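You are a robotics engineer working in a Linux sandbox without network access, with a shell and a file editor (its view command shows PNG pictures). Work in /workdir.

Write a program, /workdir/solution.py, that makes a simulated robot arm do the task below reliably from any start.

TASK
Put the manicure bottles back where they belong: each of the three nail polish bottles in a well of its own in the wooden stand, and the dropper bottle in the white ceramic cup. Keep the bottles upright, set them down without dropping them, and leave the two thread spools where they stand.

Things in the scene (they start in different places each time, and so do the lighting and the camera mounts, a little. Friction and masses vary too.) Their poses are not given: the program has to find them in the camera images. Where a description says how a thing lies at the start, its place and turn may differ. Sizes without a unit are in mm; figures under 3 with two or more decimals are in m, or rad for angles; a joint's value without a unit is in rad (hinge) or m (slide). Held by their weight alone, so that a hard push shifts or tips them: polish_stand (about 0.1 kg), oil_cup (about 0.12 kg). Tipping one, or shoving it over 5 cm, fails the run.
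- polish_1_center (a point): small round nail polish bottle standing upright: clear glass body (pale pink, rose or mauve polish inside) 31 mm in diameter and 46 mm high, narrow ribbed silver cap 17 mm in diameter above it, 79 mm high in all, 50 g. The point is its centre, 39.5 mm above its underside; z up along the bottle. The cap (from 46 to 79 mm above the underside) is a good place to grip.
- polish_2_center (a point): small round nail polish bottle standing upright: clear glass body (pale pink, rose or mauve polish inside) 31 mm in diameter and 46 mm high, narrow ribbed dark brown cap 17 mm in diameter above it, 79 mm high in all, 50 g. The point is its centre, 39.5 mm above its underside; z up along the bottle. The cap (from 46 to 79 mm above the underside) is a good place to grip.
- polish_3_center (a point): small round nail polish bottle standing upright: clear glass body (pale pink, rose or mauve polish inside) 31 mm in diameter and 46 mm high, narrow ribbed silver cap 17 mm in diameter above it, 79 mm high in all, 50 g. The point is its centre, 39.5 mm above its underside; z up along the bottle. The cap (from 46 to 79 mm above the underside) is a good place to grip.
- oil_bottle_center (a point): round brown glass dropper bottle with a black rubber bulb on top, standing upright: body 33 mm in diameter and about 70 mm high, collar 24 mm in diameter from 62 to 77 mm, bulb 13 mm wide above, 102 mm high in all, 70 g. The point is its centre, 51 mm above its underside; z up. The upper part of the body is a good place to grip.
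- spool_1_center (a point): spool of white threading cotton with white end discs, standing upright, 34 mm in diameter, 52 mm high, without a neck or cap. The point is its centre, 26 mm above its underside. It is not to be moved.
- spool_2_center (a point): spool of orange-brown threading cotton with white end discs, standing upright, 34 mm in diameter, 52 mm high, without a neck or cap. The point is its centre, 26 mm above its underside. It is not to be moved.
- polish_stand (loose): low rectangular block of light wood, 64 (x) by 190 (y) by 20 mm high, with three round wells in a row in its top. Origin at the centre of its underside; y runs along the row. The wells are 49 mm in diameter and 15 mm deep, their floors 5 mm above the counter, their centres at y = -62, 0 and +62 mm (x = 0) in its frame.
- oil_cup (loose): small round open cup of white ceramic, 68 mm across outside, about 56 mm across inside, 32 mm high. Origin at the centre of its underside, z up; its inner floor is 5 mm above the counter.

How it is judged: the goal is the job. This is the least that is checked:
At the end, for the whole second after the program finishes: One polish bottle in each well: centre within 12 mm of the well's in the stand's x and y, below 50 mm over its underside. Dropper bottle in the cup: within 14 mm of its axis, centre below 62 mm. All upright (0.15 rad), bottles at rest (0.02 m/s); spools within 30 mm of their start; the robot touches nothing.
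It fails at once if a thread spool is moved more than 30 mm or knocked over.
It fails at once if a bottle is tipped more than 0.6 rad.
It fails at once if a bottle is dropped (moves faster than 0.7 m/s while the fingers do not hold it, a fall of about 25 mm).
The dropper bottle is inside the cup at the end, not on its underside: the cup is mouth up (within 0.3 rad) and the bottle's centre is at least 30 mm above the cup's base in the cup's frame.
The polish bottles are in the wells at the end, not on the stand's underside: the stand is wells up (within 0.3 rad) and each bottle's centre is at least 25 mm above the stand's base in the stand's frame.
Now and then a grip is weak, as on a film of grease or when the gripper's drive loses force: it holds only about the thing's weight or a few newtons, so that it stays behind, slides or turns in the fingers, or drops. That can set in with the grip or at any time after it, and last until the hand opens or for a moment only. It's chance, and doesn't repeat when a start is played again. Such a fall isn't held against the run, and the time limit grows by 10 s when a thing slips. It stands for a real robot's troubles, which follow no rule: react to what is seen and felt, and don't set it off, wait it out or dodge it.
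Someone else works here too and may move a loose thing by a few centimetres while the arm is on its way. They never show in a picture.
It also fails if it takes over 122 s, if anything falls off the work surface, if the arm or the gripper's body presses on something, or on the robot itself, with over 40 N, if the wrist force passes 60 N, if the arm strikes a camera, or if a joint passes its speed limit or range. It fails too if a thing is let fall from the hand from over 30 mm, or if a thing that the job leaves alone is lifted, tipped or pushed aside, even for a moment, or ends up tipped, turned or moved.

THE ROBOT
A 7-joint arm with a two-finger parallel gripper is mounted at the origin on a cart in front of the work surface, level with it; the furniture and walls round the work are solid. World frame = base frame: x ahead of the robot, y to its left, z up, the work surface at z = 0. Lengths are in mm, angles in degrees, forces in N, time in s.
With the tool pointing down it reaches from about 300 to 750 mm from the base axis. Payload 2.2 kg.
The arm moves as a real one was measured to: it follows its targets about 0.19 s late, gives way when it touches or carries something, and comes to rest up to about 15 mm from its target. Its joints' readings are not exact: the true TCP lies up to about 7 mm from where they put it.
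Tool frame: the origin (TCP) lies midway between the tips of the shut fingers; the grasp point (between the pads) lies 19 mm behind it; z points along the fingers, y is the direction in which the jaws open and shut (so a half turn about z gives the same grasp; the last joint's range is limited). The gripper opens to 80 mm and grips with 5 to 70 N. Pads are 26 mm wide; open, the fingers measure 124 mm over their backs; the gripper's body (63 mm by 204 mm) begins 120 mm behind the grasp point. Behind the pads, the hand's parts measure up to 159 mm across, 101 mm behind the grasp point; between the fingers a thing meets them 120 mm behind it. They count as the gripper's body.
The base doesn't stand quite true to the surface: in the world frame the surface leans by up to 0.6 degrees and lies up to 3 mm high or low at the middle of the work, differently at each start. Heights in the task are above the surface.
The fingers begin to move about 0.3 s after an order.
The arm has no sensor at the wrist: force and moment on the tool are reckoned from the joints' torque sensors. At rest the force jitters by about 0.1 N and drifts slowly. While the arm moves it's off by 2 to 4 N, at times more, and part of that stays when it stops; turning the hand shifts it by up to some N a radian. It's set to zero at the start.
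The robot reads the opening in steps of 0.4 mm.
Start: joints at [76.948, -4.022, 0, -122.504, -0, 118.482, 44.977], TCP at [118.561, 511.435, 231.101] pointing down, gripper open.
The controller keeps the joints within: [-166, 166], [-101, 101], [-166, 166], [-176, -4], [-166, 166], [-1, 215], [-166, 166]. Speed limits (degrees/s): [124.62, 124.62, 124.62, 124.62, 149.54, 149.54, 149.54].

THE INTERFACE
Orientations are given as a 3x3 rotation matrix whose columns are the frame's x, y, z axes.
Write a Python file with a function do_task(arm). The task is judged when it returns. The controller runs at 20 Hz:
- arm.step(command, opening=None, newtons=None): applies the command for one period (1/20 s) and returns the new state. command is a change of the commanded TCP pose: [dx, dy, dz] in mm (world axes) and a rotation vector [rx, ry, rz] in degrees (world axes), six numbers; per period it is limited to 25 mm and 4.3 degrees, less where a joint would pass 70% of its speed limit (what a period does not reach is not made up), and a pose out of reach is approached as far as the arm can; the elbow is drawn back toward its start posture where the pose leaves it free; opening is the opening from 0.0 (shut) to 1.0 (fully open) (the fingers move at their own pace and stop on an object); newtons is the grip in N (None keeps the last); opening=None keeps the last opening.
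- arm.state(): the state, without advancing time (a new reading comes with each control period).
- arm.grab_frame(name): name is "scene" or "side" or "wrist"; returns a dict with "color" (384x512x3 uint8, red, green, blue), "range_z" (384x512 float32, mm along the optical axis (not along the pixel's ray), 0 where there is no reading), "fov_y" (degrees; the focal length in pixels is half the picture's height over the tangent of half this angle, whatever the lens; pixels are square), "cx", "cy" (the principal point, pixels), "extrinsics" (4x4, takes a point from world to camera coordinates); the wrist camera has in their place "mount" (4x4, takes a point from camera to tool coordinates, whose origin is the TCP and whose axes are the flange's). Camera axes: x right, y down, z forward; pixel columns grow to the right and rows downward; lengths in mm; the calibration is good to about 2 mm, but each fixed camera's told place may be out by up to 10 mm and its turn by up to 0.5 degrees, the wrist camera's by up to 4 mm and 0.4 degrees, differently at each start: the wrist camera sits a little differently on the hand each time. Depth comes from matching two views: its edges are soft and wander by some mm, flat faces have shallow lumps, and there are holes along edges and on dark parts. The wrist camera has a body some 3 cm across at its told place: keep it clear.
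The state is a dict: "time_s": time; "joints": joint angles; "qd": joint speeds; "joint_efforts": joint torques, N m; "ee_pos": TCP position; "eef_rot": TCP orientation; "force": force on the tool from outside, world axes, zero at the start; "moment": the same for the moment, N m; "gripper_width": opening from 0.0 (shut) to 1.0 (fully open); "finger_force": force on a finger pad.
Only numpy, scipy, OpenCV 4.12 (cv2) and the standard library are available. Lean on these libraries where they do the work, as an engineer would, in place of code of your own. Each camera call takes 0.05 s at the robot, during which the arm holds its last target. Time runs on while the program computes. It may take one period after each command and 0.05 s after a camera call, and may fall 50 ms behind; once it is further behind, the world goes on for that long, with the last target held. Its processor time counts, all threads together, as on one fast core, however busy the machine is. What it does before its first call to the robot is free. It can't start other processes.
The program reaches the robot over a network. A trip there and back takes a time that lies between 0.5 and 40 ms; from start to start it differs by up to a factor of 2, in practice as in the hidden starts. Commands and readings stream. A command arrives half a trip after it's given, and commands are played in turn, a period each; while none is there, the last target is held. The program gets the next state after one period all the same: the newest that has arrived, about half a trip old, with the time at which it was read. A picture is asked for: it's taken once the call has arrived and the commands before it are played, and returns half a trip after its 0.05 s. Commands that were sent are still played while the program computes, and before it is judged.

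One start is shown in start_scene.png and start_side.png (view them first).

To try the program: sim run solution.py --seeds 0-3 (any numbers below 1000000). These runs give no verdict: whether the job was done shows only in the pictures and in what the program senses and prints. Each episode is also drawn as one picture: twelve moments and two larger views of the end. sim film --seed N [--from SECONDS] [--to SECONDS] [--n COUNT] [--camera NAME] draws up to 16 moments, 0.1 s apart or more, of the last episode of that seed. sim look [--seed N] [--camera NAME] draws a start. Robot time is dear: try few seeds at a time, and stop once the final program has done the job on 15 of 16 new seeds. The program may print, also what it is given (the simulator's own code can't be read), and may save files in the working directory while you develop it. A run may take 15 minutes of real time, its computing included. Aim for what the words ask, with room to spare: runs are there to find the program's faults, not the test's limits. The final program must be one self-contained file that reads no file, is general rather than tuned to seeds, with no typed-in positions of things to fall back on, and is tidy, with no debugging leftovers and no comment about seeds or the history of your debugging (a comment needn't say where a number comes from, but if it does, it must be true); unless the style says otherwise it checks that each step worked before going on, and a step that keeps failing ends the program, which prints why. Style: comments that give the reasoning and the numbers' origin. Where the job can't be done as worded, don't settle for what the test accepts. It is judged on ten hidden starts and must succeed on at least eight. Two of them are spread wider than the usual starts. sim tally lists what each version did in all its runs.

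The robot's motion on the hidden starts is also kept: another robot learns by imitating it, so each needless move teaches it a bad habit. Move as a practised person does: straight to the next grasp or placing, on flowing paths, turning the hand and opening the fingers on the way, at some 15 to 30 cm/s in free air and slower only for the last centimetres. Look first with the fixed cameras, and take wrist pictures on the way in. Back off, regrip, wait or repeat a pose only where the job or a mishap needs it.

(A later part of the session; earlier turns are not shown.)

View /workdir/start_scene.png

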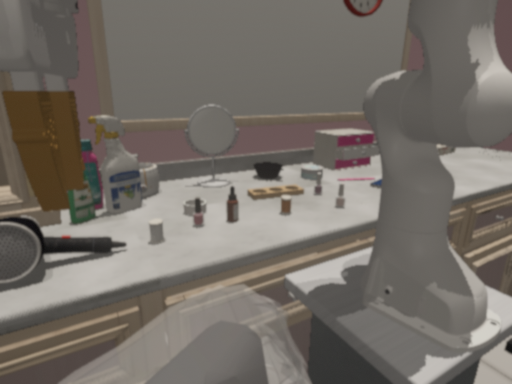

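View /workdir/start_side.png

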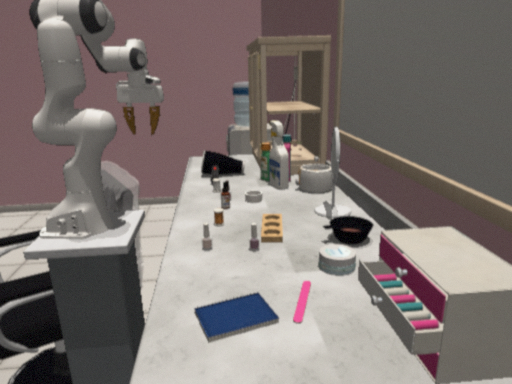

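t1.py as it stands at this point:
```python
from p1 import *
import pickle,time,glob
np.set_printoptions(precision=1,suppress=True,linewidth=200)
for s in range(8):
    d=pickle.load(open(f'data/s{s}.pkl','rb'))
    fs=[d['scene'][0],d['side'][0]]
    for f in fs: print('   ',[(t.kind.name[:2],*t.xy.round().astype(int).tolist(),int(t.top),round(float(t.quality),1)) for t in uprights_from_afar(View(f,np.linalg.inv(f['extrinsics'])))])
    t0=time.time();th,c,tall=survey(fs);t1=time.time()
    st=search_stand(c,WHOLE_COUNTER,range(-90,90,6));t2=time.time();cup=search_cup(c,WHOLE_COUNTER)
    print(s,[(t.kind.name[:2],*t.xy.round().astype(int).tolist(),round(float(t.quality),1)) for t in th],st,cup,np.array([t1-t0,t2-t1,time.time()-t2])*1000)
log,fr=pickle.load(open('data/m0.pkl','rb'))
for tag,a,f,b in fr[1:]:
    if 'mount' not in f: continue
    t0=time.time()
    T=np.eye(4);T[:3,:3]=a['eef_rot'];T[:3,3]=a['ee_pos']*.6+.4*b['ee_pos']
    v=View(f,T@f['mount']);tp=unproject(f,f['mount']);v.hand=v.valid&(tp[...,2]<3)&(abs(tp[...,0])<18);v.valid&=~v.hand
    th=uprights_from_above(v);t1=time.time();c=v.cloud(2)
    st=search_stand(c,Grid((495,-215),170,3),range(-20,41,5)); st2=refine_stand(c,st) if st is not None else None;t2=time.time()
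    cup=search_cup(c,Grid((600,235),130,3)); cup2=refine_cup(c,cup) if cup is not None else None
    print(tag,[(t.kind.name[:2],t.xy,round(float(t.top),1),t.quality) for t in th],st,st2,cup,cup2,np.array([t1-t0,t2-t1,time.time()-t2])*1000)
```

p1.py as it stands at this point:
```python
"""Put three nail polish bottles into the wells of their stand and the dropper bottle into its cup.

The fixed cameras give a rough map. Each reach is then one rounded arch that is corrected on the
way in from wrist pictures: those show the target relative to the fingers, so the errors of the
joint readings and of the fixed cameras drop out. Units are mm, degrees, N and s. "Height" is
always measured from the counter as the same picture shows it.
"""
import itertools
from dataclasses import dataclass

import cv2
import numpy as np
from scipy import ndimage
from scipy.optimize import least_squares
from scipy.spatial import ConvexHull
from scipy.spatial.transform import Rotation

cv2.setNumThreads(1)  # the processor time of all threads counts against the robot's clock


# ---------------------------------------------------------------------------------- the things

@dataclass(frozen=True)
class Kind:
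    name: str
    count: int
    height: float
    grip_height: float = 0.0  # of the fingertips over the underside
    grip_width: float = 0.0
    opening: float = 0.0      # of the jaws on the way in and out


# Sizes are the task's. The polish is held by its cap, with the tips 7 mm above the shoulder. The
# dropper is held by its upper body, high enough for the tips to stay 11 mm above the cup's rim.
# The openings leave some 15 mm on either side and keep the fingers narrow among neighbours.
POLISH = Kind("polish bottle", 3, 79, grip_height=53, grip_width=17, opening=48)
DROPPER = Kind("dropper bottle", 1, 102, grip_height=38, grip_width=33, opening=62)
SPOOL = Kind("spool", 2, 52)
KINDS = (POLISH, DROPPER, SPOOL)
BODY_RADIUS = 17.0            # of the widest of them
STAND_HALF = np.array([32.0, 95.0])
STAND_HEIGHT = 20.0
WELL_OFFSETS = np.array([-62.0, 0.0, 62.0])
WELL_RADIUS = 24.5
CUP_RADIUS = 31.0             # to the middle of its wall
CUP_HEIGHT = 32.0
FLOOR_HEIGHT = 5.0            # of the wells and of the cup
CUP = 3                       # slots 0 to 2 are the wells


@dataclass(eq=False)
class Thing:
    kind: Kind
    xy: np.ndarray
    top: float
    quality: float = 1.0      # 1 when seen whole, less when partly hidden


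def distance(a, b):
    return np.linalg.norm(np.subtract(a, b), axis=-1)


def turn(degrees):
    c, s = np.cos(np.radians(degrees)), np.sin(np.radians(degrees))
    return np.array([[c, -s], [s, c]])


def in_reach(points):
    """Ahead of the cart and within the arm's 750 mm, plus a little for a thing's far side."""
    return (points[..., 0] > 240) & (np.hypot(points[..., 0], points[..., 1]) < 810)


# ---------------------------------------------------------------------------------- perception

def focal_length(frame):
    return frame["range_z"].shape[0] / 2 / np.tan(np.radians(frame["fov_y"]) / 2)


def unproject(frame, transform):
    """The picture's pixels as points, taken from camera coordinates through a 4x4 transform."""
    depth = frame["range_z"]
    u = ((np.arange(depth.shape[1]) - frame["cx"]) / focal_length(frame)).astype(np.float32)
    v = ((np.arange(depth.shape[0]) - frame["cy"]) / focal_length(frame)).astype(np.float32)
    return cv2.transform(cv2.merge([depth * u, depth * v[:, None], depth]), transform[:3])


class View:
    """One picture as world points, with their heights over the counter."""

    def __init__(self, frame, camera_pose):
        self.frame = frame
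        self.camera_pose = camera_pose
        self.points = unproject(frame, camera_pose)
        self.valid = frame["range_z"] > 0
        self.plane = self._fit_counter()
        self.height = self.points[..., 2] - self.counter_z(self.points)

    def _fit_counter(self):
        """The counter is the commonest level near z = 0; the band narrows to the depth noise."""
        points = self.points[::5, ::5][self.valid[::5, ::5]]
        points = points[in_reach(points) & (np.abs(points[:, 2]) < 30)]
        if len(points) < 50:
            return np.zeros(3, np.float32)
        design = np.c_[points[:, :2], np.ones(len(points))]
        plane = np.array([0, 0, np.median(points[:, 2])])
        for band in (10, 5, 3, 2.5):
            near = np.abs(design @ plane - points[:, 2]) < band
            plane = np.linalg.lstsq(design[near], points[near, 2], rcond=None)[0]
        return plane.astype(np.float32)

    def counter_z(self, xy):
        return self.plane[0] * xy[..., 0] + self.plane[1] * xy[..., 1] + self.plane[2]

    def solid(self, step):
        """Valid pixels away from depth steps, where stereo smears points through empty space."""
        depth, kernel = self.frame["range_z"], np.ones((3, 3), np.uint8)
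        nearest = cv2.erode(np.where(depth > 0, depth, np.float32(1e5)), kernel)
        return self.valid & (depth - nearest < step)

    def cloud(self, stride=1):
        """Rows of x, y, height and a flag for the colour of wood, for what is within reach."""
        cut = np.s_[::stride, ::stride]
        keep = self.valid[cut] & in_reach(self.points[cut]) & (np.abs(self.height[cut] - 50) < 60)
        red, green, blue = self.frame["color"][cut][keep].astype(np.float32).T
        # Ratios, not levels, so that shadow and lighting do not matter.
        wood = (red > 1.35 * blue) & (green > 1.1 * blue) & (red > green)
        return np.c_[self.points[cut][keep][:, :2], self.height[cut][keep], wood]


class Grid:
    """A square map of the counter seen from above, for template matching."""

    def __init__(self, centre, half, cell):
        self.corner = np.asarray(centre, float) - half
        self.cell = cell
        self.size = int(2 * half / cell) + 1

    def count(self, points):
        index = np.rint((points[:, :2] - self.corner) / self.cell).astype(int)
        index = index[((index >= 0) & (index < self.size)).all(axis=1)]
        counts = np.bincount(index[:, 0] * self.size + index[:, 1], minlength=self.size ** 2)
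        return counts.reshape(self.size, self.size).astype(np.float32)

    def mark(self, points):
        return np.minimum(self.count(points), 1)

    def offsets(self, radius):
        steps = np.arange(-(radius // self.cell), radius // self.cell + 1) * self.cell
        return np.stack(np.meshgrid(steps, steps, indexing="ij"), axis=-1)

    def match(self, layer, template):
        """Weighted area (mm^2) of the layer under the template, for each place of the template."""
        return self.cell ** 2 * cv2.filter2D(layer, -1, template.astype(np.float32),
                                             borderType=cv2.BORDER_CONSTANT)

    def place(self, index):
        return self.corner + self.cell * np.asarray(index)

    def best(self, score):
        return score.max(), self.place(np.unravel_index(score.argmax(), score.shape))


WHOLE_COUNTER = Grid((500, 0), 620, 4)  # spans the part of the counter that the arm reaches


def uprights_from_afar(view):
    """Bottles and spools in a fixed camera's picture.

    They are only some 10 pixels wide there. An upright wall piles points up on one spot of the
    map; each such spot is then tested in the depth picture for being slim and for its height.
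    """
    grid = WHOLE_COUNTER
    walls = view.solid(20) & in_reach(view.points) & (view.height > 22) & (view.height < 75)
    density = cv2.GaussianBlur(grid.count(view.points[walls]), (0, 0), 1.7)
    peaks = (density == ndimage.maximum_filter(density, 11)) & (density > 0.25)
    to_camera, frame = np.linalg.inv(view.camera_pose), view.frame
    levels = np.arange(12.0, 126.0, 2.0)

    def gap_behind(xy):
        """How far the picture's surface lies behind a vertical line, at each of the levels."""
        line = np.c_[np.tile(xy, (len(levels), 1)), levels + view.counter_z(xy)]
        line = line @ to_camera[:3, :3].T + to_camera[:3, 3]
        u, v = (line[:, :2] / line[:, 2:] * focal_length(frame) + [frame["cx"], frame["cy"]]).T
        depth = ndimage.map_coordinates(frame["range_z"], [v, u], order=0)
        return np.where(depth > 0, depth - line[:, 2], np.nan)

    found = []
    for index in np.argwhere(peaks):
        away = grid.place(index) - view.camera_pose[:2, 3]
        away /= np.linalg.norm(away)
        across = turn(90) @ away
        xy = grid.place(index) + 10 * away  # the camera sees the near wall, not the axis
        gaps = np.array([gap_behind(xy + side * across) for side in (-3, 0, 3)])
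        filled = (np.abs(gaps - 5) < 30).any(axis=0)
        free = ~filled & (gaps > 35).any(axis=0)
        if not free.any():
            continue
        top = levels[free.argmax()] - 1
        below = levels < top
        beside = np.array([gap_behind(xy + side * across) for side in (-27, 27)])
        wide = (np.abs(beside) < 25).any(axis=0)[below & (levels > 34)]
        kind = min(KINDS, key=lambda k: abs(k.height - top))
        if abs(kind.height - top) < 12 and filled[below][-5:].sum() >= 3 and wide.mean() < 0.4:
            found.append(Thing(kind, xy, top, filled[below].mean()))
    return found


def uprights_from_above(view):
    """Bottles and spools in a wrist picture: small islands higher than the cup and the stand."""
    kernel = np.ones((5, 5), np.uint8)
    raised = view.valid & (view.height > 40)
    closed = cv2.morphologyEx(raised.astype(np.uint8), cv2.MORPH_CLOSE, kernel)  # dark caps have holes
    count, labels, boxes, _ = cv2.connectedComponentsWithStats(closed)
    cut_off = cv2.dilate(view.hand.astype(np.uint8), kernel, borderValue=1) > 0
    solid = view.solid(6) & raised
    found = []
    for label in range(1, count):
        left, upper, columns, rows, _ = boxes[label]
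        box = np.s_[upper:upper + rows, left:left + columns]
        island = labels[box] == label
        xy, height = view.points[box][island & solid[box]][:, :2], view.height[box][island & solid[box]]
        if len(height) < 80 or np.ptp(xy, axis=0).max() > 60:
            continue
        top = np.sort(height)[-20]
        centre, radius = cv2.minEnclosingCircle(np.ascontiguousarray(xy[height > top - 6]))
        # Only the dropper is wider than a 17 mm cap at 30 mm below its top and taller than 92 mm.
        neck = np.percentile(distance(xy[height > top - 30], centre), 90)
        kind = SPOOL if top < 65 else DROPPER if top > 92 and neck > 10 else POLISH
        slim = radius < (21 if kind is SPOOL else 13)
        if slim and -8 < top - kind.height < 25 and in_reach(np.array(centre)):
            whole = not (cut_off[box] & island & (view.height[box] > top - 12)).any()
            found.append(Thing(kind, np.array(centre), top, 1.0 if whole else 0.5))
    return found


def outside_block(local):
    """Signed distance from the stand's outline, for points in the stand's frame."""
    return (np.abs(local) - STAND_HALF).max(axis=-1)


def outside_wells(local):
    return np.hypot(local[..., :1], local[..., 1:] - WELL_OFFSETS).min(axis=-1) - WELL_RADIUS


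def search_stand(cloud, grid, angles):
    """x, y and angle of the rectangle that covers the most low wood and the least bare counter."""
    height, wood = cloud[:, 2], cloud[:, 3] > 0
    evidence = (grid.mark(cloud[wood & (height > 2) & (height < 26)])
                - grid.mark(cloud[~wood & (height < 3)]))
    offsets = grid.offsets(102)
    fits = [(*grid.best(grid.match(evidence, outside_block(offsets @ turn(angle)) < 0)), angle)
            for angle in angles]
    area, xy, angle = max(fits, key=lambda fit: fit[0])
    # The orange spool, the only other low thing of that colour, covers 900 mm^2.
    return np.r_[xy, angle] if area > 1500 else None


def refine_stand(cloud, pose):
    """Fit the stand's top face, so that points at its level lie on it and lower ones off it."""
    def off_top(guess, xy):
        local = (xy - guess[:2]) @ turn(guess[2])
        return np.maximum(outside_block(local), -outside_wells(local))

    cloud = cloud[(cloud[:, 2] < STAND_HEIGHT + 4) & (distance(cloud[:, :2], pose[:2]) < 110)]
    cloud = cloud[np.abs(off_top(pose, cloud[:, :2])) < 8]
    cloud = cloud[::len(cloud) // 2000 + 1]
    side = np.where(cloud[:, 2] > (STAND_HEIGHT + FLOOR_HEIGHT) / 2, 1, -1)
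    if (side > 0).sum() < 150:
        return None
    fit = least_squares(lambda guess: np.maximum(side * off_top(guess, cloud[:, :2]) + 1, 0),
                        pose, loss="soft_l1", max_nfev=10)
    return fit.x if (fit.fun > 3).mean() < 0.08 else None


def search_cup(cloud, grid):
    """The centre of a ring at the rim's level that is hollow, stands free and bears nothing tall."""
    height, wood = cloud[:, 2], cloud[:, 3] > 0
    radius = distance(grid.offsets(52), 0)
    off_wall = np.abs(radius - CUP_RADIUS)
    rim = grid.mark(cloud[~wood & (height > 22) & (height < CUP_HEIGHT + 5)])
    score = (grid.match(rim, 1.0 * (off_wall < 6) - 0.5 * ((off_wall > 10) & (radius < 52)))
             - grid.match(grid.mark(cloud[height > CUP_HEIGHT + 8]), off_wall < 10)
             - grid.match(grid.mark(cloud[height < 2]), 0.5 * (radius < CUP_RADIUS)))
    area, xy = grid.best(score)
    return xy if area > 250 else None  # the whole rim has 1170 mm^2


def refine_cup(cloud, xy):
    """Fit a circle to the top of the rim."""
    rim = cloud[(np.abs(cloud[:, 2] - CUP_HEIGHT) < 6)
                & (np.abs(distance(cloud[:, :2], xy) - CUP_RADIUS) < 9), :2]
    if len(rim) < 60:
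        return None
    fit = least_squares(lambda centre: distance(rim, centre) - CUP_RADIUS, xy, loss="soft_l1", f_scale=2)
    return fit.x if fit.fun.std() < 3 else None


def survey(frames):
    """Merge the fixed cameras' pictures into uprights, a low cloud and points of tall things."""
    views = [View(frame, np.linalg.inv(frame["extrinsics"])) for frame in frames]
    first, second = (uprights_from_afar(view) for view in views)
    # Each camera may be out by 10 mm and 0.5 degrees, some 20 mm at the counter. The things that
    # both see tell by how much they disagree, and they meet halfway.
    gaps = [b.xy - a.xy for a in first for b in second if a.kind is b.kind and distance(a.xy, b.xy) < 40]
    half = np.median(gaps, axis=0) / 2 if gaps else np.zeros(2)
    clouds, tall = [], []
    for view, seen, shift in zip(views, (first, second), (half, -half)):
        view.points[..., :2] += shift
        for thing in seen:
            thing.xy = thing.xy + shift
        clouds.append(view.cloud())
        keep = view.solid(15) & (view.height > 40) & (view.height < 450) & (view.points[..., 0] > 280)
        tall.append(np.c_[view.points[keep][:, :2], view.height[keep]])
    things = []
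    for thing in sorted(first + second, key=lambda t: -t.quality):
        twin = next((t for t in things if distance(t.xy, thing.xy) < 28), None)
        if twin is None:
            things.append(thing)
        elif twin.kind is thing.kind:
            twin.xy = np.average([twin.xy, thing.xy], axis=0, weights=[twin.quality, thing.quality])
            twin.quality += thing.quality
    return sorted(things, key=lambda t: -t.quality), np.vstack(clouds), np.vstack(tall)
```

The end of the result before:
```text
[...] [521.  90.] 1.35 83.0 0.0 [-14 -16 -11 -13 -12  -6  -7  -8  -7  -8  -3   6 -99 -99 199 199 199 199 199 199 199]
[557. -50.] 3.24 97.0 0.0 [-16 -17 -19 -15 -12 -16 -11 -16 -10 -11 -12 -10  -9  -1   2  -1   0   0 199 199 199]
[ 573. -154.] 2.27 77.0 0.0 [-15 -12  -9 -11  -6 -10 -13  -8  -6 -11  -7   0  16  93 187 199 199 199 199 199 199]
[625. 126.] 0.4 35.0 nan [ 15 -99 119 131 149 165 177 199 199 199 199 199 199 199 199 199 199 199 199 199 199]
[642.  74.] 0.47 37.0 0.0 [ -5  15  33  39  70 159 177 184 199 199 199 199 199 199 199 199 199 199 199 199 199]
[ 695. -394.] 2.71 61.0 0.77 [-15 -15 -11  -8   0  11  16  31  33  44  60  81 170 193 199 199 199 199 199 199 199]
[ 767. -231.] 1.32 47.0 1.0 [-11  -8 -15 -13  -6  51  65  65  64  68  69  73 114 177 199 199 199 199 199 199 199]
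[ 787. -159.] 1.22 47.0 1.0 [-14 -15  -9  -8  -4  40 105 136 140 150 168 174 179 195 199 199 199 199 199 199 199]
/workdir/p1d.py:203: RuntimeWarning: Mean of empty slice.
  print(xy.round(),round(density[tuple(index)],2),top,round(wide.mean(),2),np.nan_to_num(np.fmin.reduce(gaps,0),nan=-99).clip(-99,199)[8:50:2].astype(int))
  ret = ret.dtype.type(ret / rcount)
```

```bash
cd /workdir; python3 - <<'E'
s=open('p1.py').read()
a=s.index("        gaps = np.array([gap_behind(xy + side * across) for side in (-3");b=s.index("    return found\n\n\ndef uprights_from_above")
s=s[:a]+'''        gap = np.fmin.reduce([gap_behind(xy + side * across) for side in (-3, 0, 3)])
        clear_level = levels[np.argmax(gap > 35)]
        filled = (np.abs(gap) < 28) & (levels < clear_level)
        if not filled.any():
            continue
        top = levels[filled].max()
        top += min((clear_level - top) / 2, 5)  # the top edge often lies in a band of holes
        kind = min(KINDS, key=lambda k: abs(k.height - top))
        if abs(kind.height - top) > 11:
            continue
        shaft = levels < top - 8
        beside = np.array([gap_behind(xy + side * across) for side in (-27, 27)])
        wide = (np.abs(beside) < 25).any(axis=0)[(levels > 34) & (levels < top)].mean()
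        wall, hollow = (np.abs(gap[shaft] + 10) < 15).mean(), (gap[shaft] > 10).mean()
        if wall > 0.3 and hollow < 0.15 and wide < 0.15:
            found.append(Thing(kind, xy, top, wall))
'''+s[b:]
s=s.replace('''class Grid:
''','''class WristView(View):
    """A wrist picture, with its points in the tool frame too and the fingers masked out."""

    def __init__(self, frame, tool_pose, mount, jaw_width):
        super().__init__(frame, tool_pose @ mount)
        self.tool_pose = tool_pose
        self.in_tool = unproject(frame, mount)
        x, y, z = cv2.split(self.in_tool)
        fingers = (z < 6) & (np.abs(x) < 17) & (np.abs(np.abs(y) - jaw_width / 2 - 22) < 23)
        # Grown by 3 pixels to take in the smeared edges.
        self.hand = cv2.dilate((self.valid & (fingers | (z < -80))).astype(np.uint8),
                               np.ones((7, 7), np.uint8)) > 0
        self.valid &= ~self.hand


def calibrate_mount(frame):
    """Correct the wrist camera's told place (out by up to 4 mm) from the open fingers it sees."""
    mount = frame["mount"].copy()
    points = unproject(frame, mount)
    near_tips = (frame["range_z"] > 0) & (points[..., 2] > -40) & (points[..., 2] < 10)
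    x, y, _ = points[cv2.erode(near_tips.astype(np.uint8), np.ones((3, 3), np.uint8)) > 0].T
    if min((y > 0).sum(), (y < 0).sum()) > 200:
        # The pads are 26 mm wide, so their front edge is at x = 13; their faces mirror about y = 0.
        error = [np.percentile(x, 90) - 13, (np.percentile(y[y > 0], 4) + np.percentile(y[y < 0], 96)) / 2]
        mount[:2, 3] -= np.clip(error, -6, 6)
    return mount


class Grid:
''')
open('p1.py','w').write(s)
E
cat > p2.py <<'E'


@dataclass
class Hold:
    """How a bottle sits in the hand. The pads centre it in y and leave it free to turn about y."""
    foot: np.ndarray          # the centre of its underside, in the tool frame
    lean: float = 0.0         # of its axis from the tool's z toward the tool's x


def measure_hold(view, kind):
    """The pose of the bottle between the fingers, or None if the picture shows none there."""
    points = view.in_tool[view.solid(6)]
    points = points[(np.abs(points[:, 1]) < 10) & (np.abs(points[:, 0]) < 40) & (points[:, 2] < 10)]
    if len(points) < 100:
        return None
    top = np.sort(points[:, 2])[40]
    crown = points[points[:, 2] < top + 5, 0]
    return Hold(np.array([np.percentile(crown, [2, 98]).mean(), 0, top + kind.height]))


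# -------------------------------------------------------------------------------------- motion

PERIOD = 0.05
LAG = 0.19                    # of the arm behind its targets, as the task gives it
CRUISE_SPEED = 250.0
CLIMB_SPEED = 190.0
LANDING_SPEED = 60.0          # for the last LANDING mm
LANDING = 22.0
TURN_SPEED = 55.0             # two thirds of the controller's limit, so that there is room to catch up
BLEND_STEPS = 9               # corners, start and stop are blended over this many periods
GRIP_FORCE = 25.0             # far more than the 0.7 N of the heaviest bottle needs, gentle on glass


def tool_rotation(pose):
    """A pose is x, y, z, yaw of the tool's x, and pitch of the fingers from straight down about y."""
    return Rotation.from_euler("ZXY", [pose[3], 180, pose[4]], degrees=True)


def bearing(xy):
    return np.degrees(np.arctan2(xy[1], xy[0]))


class Robot:
    """Makes the arm follow a stream of poses, and takes wrist pictures on the move."""

    def __init__(self, arm):
        self.arm = arm
        self.mount = calibrate_mount(arm.grab_frame("wrist"))
        self.state = arm.state()
        self.sent_position = np.array(self.state["ee_pos"], float)
        self.sent_rotation = Rotation.from_matrix(self.state["eef_rot"])
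        self.pose = np.r_[self.sent_position, bearing(self.state["eef_rot"][:, 0]), 0]
        self.history = [(self.time, self.pose)]
        self.error = np.zeros(6)
        self.trim = np.zeros(6)
        self.opening = 80.0

    @property
    def time(self):
        return self.state["time_s"]

    @property
    def position(self):
        return self.state["ee_pos"]

    @property
    def width(self):
        return 80 * self.state["gripper_width"]

    def follow(self, pose, trim=True):
        """Command a pose for one period.

        Joint friction leaves the arm some mm short, so a PI trim compares it with where its lag
        says it should be. An integral gain of 2.5/s is about half of 1/LAG, which is well damped.
        The trim is frozen in contact, where it would only build up force.
        """
        if trim:
            times, poses = zip(*self.history)
            lagged = self.time - LAG + np.array([-0.08, 0, 0.08])
            due = np.array([np.interp(lagged, times, column).mean() for column in np.transpose(poses)])
            twist = tool_rotation(due) * Rotation.from_matrix(self.state["eef_rot"]).inv()
            self.error = np.r_[due[:3] - self.position, twist.as_rotvec(degrees=True)]
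            self.trim = np.clip(self.trim + 2.5 * PERIOD * self.error, -35, 35)
        correction = self.trim + 0.3 * self.error
        shift = pose[:3] + correction[:3] - self.sent_position
        twist = (Rotation.from_rotvec(correction[3:], degrees=True) * tool_rotation(pose)
                 * self.sent_rotation.inv()).as_rotvec(degrees=True)
        # Staying inside the controller's limits keeps our copy of its target true.
        shift *= 24 / max(np.linalg.norm(shift), 24)
        twist *= 4.2 / max(np.linalg.norm(twist), 4.2)
        self.state = self.arm.step(np.r_[shift, twist], opening=self.opening / 80, newtons=GRIP_FORCE)
        self.sent_position += shift
        self.sent_rotation = Rotation.from_rotvec(twist, degrees=True) * self.sent_rotation
        if self.time - self.history[-1][0] > 1.2 * PERIOD:  # the last target was held meanwhile
            self.history.append((self.time - PERIOD, self.pose))
        self.pose = np.array(pose)
        self.history = self.history[-12:] + [(self.time, self.pose)]

    def hold_until(self, done, timeout, trim=True):
        deadline = self.time + timeout
        while not done() and self.time < deadline:
            self.follow(self.pose, trim)
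        return done()

    def look(self):
        before = self.arm.state()
        frame = self.arm.grab_frame("wrist")
        self.state = self.arm.state()
        # The picture is 0.05 s older than the state that comes back with it.
        share = np.clip(1 - 0.05 / max(self.time - before["time_s"], 0.05), 0, 1)
        tool_pose = np.eye(4)
        tool_pose[:3, 3] = (1 - share) * before["ee_pos"] + share * self.position
        tool_pose[:3, :3] = Rotation.from_matrix([before["eef_rot"], self.state["eef_rot"]]).mean(
            [1 - share, share]).as_matrix()
        return WristView(frame, tool_pose, self.mount, self.width)


class Move:
    """One rounded arch: up to a route, along it, and down to a goal that may shift on the way."""

    def __init__(self, robot, route, goal, watch=lambda: None):
        self.robot, self.watch = robot, watch
        self.goal = np.array(goal)
        above = np.r_[goal[:2], min(goal[2] + LANDING, route[-1][2]), goal[3:]]
        corners = np.vstack([robot.pose, route, above, goal])
        speeds = np.r_[CLIMB_SPEED, [CRUISE_SPEED] * (len(route) - 1), CLIMB_SPEED, LANDING_SPEED]
        legs = np.diff(corners, axis=0)
        durations = np.maximum(distance(legs[:, :3], 0) / speeds, distance(legs[:, 3:], 0) / TURN_SPEED)
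        arrivals = np.r_[0, np.cumsum(durations + 1e-6)] + BLEND_STEPS // 2 * PERIOD
        self.times = np.arange(0, arrivals[-1] + (BLEND_STEPS // 2 + 1) * PERIOD, PERIOD)
        sharp = np.transpose([np.interp(self.times, arrivals, column) for column in corners.T])
        self.path = ndimage.uniform_filter1d(sharp, BLEND_STEPS, axis=0, mode="nearest")
        self.risen, self.over, self.end = arrivals[1], arrivals[-3], self.times[-1]
        self.clock, self.rate = 0.0, 1.0
        self.owed = 0.0       # time that passed without commands
        self.shift = np.zeros(5)

    def time_at(self, z):
        """When the descent passes a level."""
        higher = self.times[self.path[:, 2] + self.goal[2] - self.path[-1, 2] > z]
        return max(higher, default=0.0)

    def unapplied(self):
        """The part of the goal's shift that the commands have not caught up with."""
        return self.goal - self.path[-1] - self.shift

    def tick(self, go=True, lead=0.0):
        self.rate = np.clip(self.rate + (0.25 if go else -0.34), 0, 1)
        extra = np.clip(self.owed + lead, -0.02, 0.02)
        self.clock += self.rate * (PERIOD + extra)
        step = 0.35 * self.unapplied()
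        self.shift += step / max(1, np.linalg.norm(step[:3]) / 6, np.linalg.norm(step[3:]) / 2)
        self.robot.follow(self.shift + [np.interp(self.clock, self.times, column) for column in self.path.T])
        self.owed -= extra
        self.watch()

    def run_to(self, clock):
        while self.clock < min(clock, self.end):
            # A large correction is finished above the goal, not on the way down among other things.
            self.tick(go=self.clock < self.over or np.linalg.norm(self.unapplied()[:2]) < 8)

    def look(self):
        """A picture holds the target for some 0.08 s. Leading before it and catching up after it
        keeps the arm's speed even."""
        self.tick(go=self.rate == 1, lead=0.02)
        start = self.robot.time
        view = self.robot.look()
        self.owed += self.robot.time - start
        return view


def clearance(poses, opening, obstacles):
    """Least gap between the upright hand at any of the poses and obstacles (x, y, top z, radius)."""
    jaw = opening / 2
    # Boxes: centre and half size along and across the tool's x, and the lower face over the TCP.
    # Finger backs are as the wrist camera shows them, rounded up; the body is the task's.
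    boxes = np.array([(0, 0, 13, jaw + 22, 0),       # fingertips
                      (0, 0, 16, jaw + 40, 45),      # upper fingers
                      (0, 0, 32, 80, 120),           # finger mounts
                      (0, 0, 32, 102, 139),          # body
                      (60, 20, 30, 22, 165),         # camera
                      (0, 0, 60, 60, 215)])          # wrist
    least = np.inf
    for pose in poses:
        near = obstacles[distance(obstacles[:, :2], pose[:2]) < 150]
        local = ((near[:, :2] - pose[:2]) @ turn(pose[3]))[:, None]
        aside = distance(np.maximum(np.abs(local - boxes[:, :2]) - boxes[:, 2:4], 0), 0) - near[:, 3:]
        under = pose[2] + boxes[:, 4] - near[:, 2:3]
        least = min(least, np.maximum(aside, under).min(initial=np.inf))
    return least


def level_route(start, end, bow):
    """Poses from start to end, bowed toward the robot's base by some mm."""
    share = np.linspace(0, 1, 13)[:, None]
    route = start + share * (end - start)
    route[:, :2] *= 1 - bow * np.sin(np.pi * share) / distance(route[:, :2], 0)[:, None]
    # The arm cannot point down nearer than 300 mm to its base.
    route[1:-1, :2] *= np.maximum(330 / distance(route[1:-1, :2], 0), 1)[:, None]
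    return route


def lift_route(route, hang, obstacles):
    """Raise a route into the lowest arch that takes the hand's load 28 mm over the low things."""
    low = obstacles[obstacles[:, 2] < 140]  # taller things are passed on the side
    gaps = distance(route[:, None, :2], low[:, :2]) - low[:, 3]
    # The corridor leaves room for a neighbour to be moved by a few cm. What is left behind is ignored.
    in_way = (gaps < 62) & (gaps < gaps[0] - 1)
    needed = np.where(in_way, low[:, 2] + hang + 28, -np.inf).max(axis=1, initial=-np.inf)
    needed = np.maximum(ndimage.maximum_filter1d(needed, 3), route[:, 2])
    index = np.arange(len(route))
    outline = np.vstack([np.c_[index, needed], [(0, -1e3), (index[-1], -1e3)]])
    ridge = np.intersect1d(ConvexHull(outline).vertices, index)
    route[:, 2] = np.interp(index, ridge, needed[ridge])
    return route


def plan_route(start, end, goal_z, opening, hang, obstacles):
    """The route and final yaw that turn and detour least while keeping the hand 15 mm clear."""
    options = []
    for yaw in start[3] + np.arange(-240, 241, 10):
        # The last joint stands at 45 degrees when the tool's x points away from the base, and
        # ends at +-166. Near that posture the camera also looks ahead, over the counter.
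        twist = yaw - bearing(end)
        if abs(45 - twist) < 145:
            options += [(abs(yaw - start[3]) + 1.5 * max(abs(twist) - 45, 0) + 0.5 * bow, yaw, bow)
                        for bow in (0, 40, 80, 130)]
    best_cost, best = np.inf, None
    for cost, yaw, bow in sorted(options):
        if cost >= best_cost:
            break
        cost += 12 * max(15 - clearance([np.r_[end[:2], goal_z, yaw]], opening, obstacles), 0)
        if cost < best_cost:
            route = lift_route(level_route(start, np.r_[end[:3], yaw, end[4]], bow), hang, obstacles)
            cost += 12 * max(15 - clearance(route[1:], opening, obstacles), 0)
            if cost < best_cost:
                best_cost, best = cost, route
    return best


# ------------------------------------------------------------------------------------- the job

class Mishap(Exception):
    """A step did not work out; it is tried afresh from what the cameras then show."""


class GiveUp(Exception):
    """A step keeps failing."""


class Job:
    def __init__(self, arm):
        self.robot = Robot(arm)
        self.things = []      # spools, and bottles that still stand on the counter
        self.stand = None     # x, y, angle
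        self.cup = None
        self.filled = set()
        self.unchecked = None  # the slot filled last, until a picture confirms it
        self.counter = 0.0    # the counter's z under the hand, as the joints tell it
        self.clutter = None
        self.hold = None
        self.take_stock()

    # -- the map

    def slot_xy(self, slot):
        if slot == CUP:
            return self.cup
        return self.stand[:2] + turn(self.stand[2]) @ [0, WELL_OFFSETS[slot]]

    def free_slots(self, kind):
        return [slot for slot in ([CUP] if kind is DROPPER else range(3)) if slot not in self.filled]

    def missing(self, kind):
        wanted = kind.count if kind is SPOOL else len(self.free_slots(kind))
        return wanted - sum(thing.kind is kind for thing in self.things)

    def is_home(self, thing):
        return any(distance(thing.xy, self.slot_xy(slot)) < 25 for slot in self.filled)

    def take_stock(self):
        """Map the counter with the fixed cameras, adding whatever is not known yet."""
        seen, cloud, tall = survey([self.robot.arm.grab_frame(name) for name in ("scene", "side")])
        if self.stand is None:
            rough = search_stand(cloud, Grid((500, 0), 620, 8), range(-90, 90, 12))
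            if rough is not None:
                self.stand = search_stand(cloud, Grid(rough[:2], 130, 4), rough[2] + np.arange(-12, 13, 3))
        if self.cup is None:
            self.cup = search_cup(cloud, WHOLE_COUNTER)
        for thing in seen:
            known = self.is_home(thing) or any(distance(thing.xy, other.xy) < 35 for other in self.things)
            if self.missing(thing.kind) > 0 and not known:
                self.things.append(thing)
        if self.clutter is None:
            # Only the first pictures serve for this: later ones have the arm over the counter.
            for thing in self.things:
                tall = tall[(distance(tall[:, :2], thing.xy) > 55) | (tall[:, 2] > thing.kind.height + 12)]
            tall = tall[np.argsort(-tall[:, 2])]
            cells = np.rint(tall[:, :2] / 15) @ [1000, 1]
            _, highest, count = np.unique(cells, return_index=True, return_counts=True)
            tall = tall[highest[count > 2]]
            tall = tall[distance(tall[:, :2], 0) < 950]
            # The radius covers a cell and the fixed cameras' error.
            self.clutter = np.c_[tall + [0, 0, 5], np.full(len(tall), 20)]

    def obstacles(self, ignore=None):
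        """Columns (x, y, top z, radius) for the clutter and for each bottle's cap and body."""
        things = [thing for thing in self.things if thing is not ignore]
        tops = [(thing.xy, thing.kind, thing.kind.height) for thing in things]
        for slot in self.filled:
            kind = DROPPER if slot == CUP else POLISH
            tops.append((self.slot_xy(slot), kind, kind.height + FLOOR_HEIGHT))
        columns = [self.clutter]
        for xy, kind, top in tops:
            columns += [np.r_[xy, top, 10], np.r_[xy, top - (0 if kind is SPOOL else 30), BODY_RADIUS]]
        return np.vstack(columns) + [0, 0, self.counter, 0]

    def note_uprights(self, view):
        """Update the map from a wrist picture; returns the things that it showed."""
        seen = [thing for thing in uprights_from_above(view) if not self.is_home(thing)]
        pairs = sorted(itertools.product(self.things, seen), key=lambda pair: distance(pair[0].xy, pair[1].xy))
        updated = []
        for known, new in pairs:
            gap = distance(known.xy, new.xy)
            # It may have been moved by a few cm, or have been taken for another kind from afar.
            same = gap < 75 if known.kind is new.kind else gap < 25 and new.quality == 1
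            if same and known not in updated and new in seen:
                known.kind, known.xy, known.top, known.quality = new.kind, new.xy, new.top, new.quality
                updated.append(known)
                seen.remove(new)
        for new in seen:
            if new.quality == 1 and abs(new.top - new.kind.height) < 3.5 and self.missing(new.kind) > 0:
                self.things.append(new)
                updated.append(new)
        return updated

    def note_holder(self, view, slot):
        """Update the stand's or the cup's place from a wrist picture; says whether it showed."""
        cloud = view.cloud(2)
        if slot == CUP:
            rough = search_cup(cloud, Grid(self.cup, 120, 3))
            found = None if rough is None else refine_cup(cloud, rough)
            self.cup = self.cup if found is None else found
        else:
            rough = search_stand(cloud, Grid(self.stand[:2], 160, 4), self.stand[2] + np.arange(-24, 25, 4))
            found = None if rough is None else refine_stand(cloud, rough)
            self.stand = self.stand if found is None else found
        return found is not None

    def next_step(self):
        """The first bottle and slot of the order that makes the shortest way in all."""
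        bottles = [thing for thing in self.things if thing.kind is not SPOOL and self.free_slots(thing.kind)]
        best_length, best = np.inf, None
        for order in itertools.permutations(bottles):
            for wells in itertools.permutations(self.free_slots(POLISH)):
                wells = itertools.cycle(wells)
                steps = [(bottle, CUP if bottle.kind is DROPPER else next(wells)) for bottle in order]
                stops = [self.robot.pose[:2]]
                for bottle, slot in steps:
                    stops += [bottle.xy, self.slot_xy(slot)]
                length = distance(np.diff(stops, axis=0), 0).sum()
                if steps and length < best_length:
                    best_length, best = length, steps[0]
        return best

    # -- the moves

    def arch_to(self, goal, entry_height, opening, hang=0.0, ignore=None, watch=lambda: None):
        """Plan a move to a goal (x, y, z, any yaw, pitch) that comes down from a height."""
        # 120 mm takes the empty fingers over a polish bottle and a held bottle over the cup. While
        # something is unaccounted for, the tallest bottle might stand anywhere.
        cruise = DROPPER.height + hang + 25 if any(self.missing(kind) > 0 for kind in KINDS) else 120
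        start, end = self.robot.pose.copy(), np.array(goal)
        start[2] = max(start[2], self.counter + (145 if self.unchecked == CUP else cruise))
        end[2] = self.counter + max(entry_height, cruise)
        route = plan_route(start, end, goal[2], opening, hang, self.obstacles(ignore))
        return Move(self.robot, route, np.r_[goal[:3], route[-1, 3], goal[4]], watch)

    def home_in(self, move, locate, gate_height, what):
        """Finish a move, correcting its goal from pictures by locate(view).

        The hand passes the gate's height only when it is lined up on a fresh sighting. As a rule
        it is by then, and does not stop.
        """
        def sighting():
            before = move.goal[:2].copy()
            return distance(before, move.goal[:2]) if locate(move.look()) else None

        if move.over - 0.45 > move.risen:
            move.run_to(move.over - 0.45)
            sighting()
        move.run_to(move.over - 0.05)
        jump = sighting()
        move.run_to(move.time_at(self.counter + gate_height) - PERIOD)
        for _ in range(3):
            deadline = self.robot.time + 1.5
            while np.linalg.norm(move.unapplied()[:2]) + np.linalg.norm(self.robot.error[:2]) > 6:
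                if self.robot.time > deadline:
                    raise Mishap(f"could not line up over the {what}")
                move.tick(go=False)
            if jump is not None:
                break
            move.tick(go=False)
            jump = sighting()
        else:
            raise Mishap(f"the {what} is not where it was")
        move.run_to(move.clock + 0.15)
        if (sighting() or 0) > 8:
            raise Mishap(f"the {what} moved at the last moment")
        move.run_to(move.end - 0.1)

    def confirm_placing(self, move):
        """On the way up from a placing, see that the bottle stands in its slot."""
        move.run_to(move.risen - 0.05)
        if self.unchecked is None:
            return
        slot, self.unchecked = self.unchecked, None
        kind = DROPPER if slot == CUP else POLISH
        view = move.look()
        self.note_holder(view, slot)
        # Its wall keeps a standing bottle within 12 mm; on the rim it would be 15 mm or more too high.
        if not any(distance(thing.xy, self.slot_xy(slot)) < 12 and abs(thing.top - kind.height - FLOOR_HEIGHT) < 6
                   for thing in uprights_from_above(view)):
            self.filled.remove(slot)
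            raise Mishap(f"the {kind.name} does not seem to stand in its place")

    def pick(self, bottle):
        robot, kind = self.robot, bottle.kind

        def locate(view):
            if bottle not in self.note_uprights(view):
                return False
            if bottle.kind is not kind:
                raise Mishap(f"what looked like a {kind.name} is a {bottle.kind.name}")
            self.counter = view.counter_z(bottle.xy)
            raised = bottle.top - kind.height
            move.goal[:3] = *bottle.xy, self.counter + kind.grip_height + (raised if raised > 3.5 else 0)
            return bottle.quality == 1

        move = self.arch_to(np.r_[bottle.xy, self.counter + kind.grip_height, 0, 0],
                            kind.height + 55, kind.opening, ignore=bottle)
        self.confirm_placing(move)
        robot.opening = kind.opening
        self.home_in(move, locate, kind.height + 15, kind.name)
        # The fingers start 0.3 s after the order, which gives the arm time for its last few mm.
        robot.hold_until(lambda: distance(robot.position[:2], move.goal[:2]) < 2.5
                         and robot.position[2] < move.goal[2] + 10, 1.0)
        robot.opening = 0.0
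        for _ in range(8):
            move.tick()
        robot.hold_until(lambda: robot.state["finger_force"] > 0.5 * GRIP_FORCE, 0.6, trim=False)
        if abs(robot.width - kind.grip_width) > 3:
            raise Mishap(f"the fingers closed to {robot.width:.0f} mm, not on the {kind.name}")
        self.hold = Hold(np.array([0, 0, kind.grip_height]))

    def hand_pose_for(self, foot, yaw):
        """The pose that stands the held bottle upright on a point."""
        pose = np.r_[foot, yaw, -self.hold.lean]
        pose[:3] -= tool_rotation(pose).apply(self.hold.foot)
        return pose

    def place(self, bottle, slot):
        robot, kind = self.robot, bottle.kind
        holder, rim = ("cup", CUP_HEIGHT) if slot == CUP else ("stand", STAND_HEIGHT)
        gripped, forces = robot.width, []

        def watch():
            if abs(robot.width - gripped) > 3:
                raise Mishap(f"the {kind.name} slipped")
            forces.append(robot.state["force"][2])
            # 8 N is twice the force reading's error on the move.
            if move.clock > move.over and robot.position[2] > move.goal[2] + 6 and forces[-1] > min(forces[-8:]) + 8:
                raise Mishap(f"the {kind.name} met something above the {holder}'s floor")

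        def check_hold(view):
            hold = measure_hold(view, kind)
            if hold is None:
                raise Mishap(f"the {kind.name} is not in the hand")
            slid, self.hold = hold.foot[2] - self.hold.foot[2], hold
            if slid > 8:
                raise Mishap(f"the {kind.name} slid by {slid:.0f} mm")

        def goal(yaw):
            # Aiming 1 mm low sets the bottle down; the arm gives way by that much.
            return self.hand_pose_for(np.r_[self.slot_xy(slot), self.counter + FLOOR_HEIGHT - 1], yaw)

        def locate(view):
            check_hold(view)
            seen = self.note_holder(view, slot)
            self.counter = view.counter_z(self.slot_xy(slot))
            move.goal = goal(move.goal[3])
            return seen

        hang = self.hold.foot[2]
        move = self.arch_to(goal(robot.pose[3]), rim + hang + 55, kind.grip_width + 22, hang, bottle, watch)
        move.run_to(min(move.risen, 0.45))
        check_hold(move.look())
        self.home_in(move, locate, rim + hang + 18, holder)
        deadline = robot.time + 1.5
        while robot.position[2] > move.goal[2] + 4:
            if robot.time > deadline:
                raise Mishap(f"the {kind.name} did not get down to the {holder}'s floor")
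            move.tick()
        self.release(move, kind)
        self.things.remove(bottle)
        self.filled.add(slot)
        self.unchecked = slot

    def release(self, move, kind):
        """Let go at the end of a move, which finishes in the 0.3 s before the fingers start."""
        self.robot.opening = kind.grip_width + 22
        move.watch = lambda: None
        for _ in range(4):
            move.tick()
        if not self.robot.hold_until(lambda: self.robot.width > kind.grip_width + 6, 1.5, trim=False):
            raise GiveUp("the fingers do not open")
        self.hold = None

    def withdraw(self):
        """Leave the last bottle straight upward."""
        end = np.r_[self.robot.pose[:2], self.counter + 150, self.robot.pose[3:]]
        move = Move(self.robot, [end], end)
        self.confirm_placing(move)
        move.run_to(move.end)

    def run(self):
        while len(self.filled) < 4:
            bottle, slot = self.next_step()
            self.pick(bottle)
            self.place(bottle, slot)
        self.withdraw()


def do_task(arm):
    try:
        Job(arm).run()
        print("All four bottles were seen standing in their places.")
    except (GiveUp, Mishap) as reason:
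        print(f"Stopped: {reason}.")
E
cat > dbg.py <<'E'


import pickle as _pk, time as _tm, traceback as _tb
_real=do_task
_LOG={'steps':[],'views':[],'fixed':[]}
np.set_printoptions(precision=1,suppress=True,linewidth=200)
_T=[]
def _p(*a): _T.append(' '.join(str(x) for x in a))
def _wrap(cls,name,after):
    f=getattr(cls,name)
    def g(self,*a,**k):
        r=f(self,*a,**k); after(self,r,*a); return r
    setattr(cls,name,g)
_wrap(Robot,'follow',lambda s,r,*a:_LOG['steps'].append((s.pose,s.error,s.trim,s.state)))
_wrap(Robot,'look',lambda s,r:_LOG['views'].append((s.time,r.frame,r.tool_pose,s.mount,s.width)))
_wrap(Job,'note_uprights',lambda s,r,v:_p(round(s.robot.time,2),'tcp',v.tool_pose[:3,3],[(t.kind.name[:2],t.xy,round(float(t.top),1),t.quality) for t in r]))
_wrap(Job,'note_holder',lambda s,r,v,sl:_p(round(s.robot.time,2),'tcp',v.tool_pose[:3,3],'holder',sl,r,s.slot_xy(sl),s.hold))
_wrap(Job,'take_stock',lambda s,r:_p('stock',[(t.kind.name[:2],t.xy.round()) for t in s.things],s.stand,s.cup))
_wrap(Job,'pick',lambda s,r,b:_p(round(s.robot.time,2),'PICKED',s.robot.position-np.r_[b.xy,s.counter],round(s.robot.width,1),round(s.robot.state['finger_force'],1),s.robot.pose[3:]))
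_wrap(Job,'place',lambda s,r,b,sl:_p(round(s.robot.time,2),'PLACED',s.robot.position-np.r_[s.slot_xy(sl),s.counter],s.robot.pose[3:]))
_sv=survey
def survey(fr): _LOG['fixed'].append(fr); return _sv(fr)
def do_task(arm):
    try: _real(arm)
    except Exception: print(_tb.format_exc())
    finally:
        k=int(abs(_LOG['fixed'][0][0]['extrinsics'][0,3])*1000); print('log',k)
        open(f'/workdir/data/r{k}.txt','w').write('\n'.join(_T).replace('array','')+'\n')
        _pk.dump(_LOG,open(f'/workdir/data/r{k}.pkl','wb'))
E
python3 t1.py | grep '^[0-9]'
```

```text
0 [('sp', 402, -132, 2.0), ('po', 439, 274, 2.0), ('po', 482, -413, 2.0), ('sp', 481, 37, 2.0), ('dr', 533, 388, 1.8), ('po', 551, -60, 1.0), ('sp', 414, 452, 0.7)] [ 500. -224.   12.] [612. 236.] [ 32.7 169.9  15.8]
1 [('sp', 424, 46, 2.0), ('sp', 476, -244, 2.0), ('po', 524, -182, 2.0), ('po', 539, 215, 2.0), ('dr', 495, -16, 1.7), ('po', 493, 87, 1.4), ('sp', 419, 450, 0.8)] [692. -68.  -6.] [600.  84.] [ 26.5 155.6  16.2]
2 [('sp', 460, -164, 2.0), ('dr', 512, -329, 2.0), ('po', 465, 139, 1.9), ('po', 478, -82, 1.8), ('po', 485, 299, 1.7), ('sp', 470, 209, 1.0), ('sp', 412, 458, 0.7)] [544.  64. -12.] [ 552. -240.] [ 28.  163.9  16.7]
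3 [('sp', 405, 167, 2.0), ('po', 456, -251, 2.0), ('po', 520, -403, 2.0), ('po', 438, -76, 2.0), ('sp', 431, 362, 1.9), ('dr', 507, 129, 1.7), ('sp', 425, 498, 0.4)] [648. 128. -18.] [544. -20.] [ 24.3 155.2  15.8]
4 [('sp', 418, -162, 2.0), ('sp', 499, 233, 2.0), ('po', 524, -168, 2.0), ('po', 539, 51, 2.0), ('po', 563, 414, 1.8), ('dr', 478, -223, 1.7), ('sp', 414, 457, 0.7)] [676.  52.   6.] [ 608. -152.] [ 26.3 155.5  16. ]
5 [('po', 403, -403, 2.0), ('sp', 427, 276, 2.0), ('sp', 434, 44, 2.0), ('po', 468, -6, 2.0), ('po', 496, -184, 2.0), ('dr', 452, 115, 1.9), ('sp', 419, 459, 0.8)] [528. 264.  12.] [ 636. -116.] [ 24.6 160.1  16.6]
6 [('po', 395, -235, 2.0), ('sp', 435, 257, 2.0), ('sp', 467, 153, 2.0), ('dr', 557, -48, 2.0), ('po', 575, -154, 2.0), ('po', 519, 89, 1.9), ('sp', 427, 458, 0.8), ('sp', 427, 494, 0.3)] [ 648. -204.   -6.] [624.  88.] [ 26.  159.9  17. ]
7 [('sp', 458, -313, 2.0), ('sp', 463, 91, 2.0), ('po', 520, -196, 2.0), ('dr', 569, -40, 2.0), ('po', 327, 295, 1.8), ('po', 385, 268, 1.5), ('sp', 403, 449, 0.6)] [ 628. -224.  -12.] [644. 204.] [ 28.6 166.5  15.8]
```

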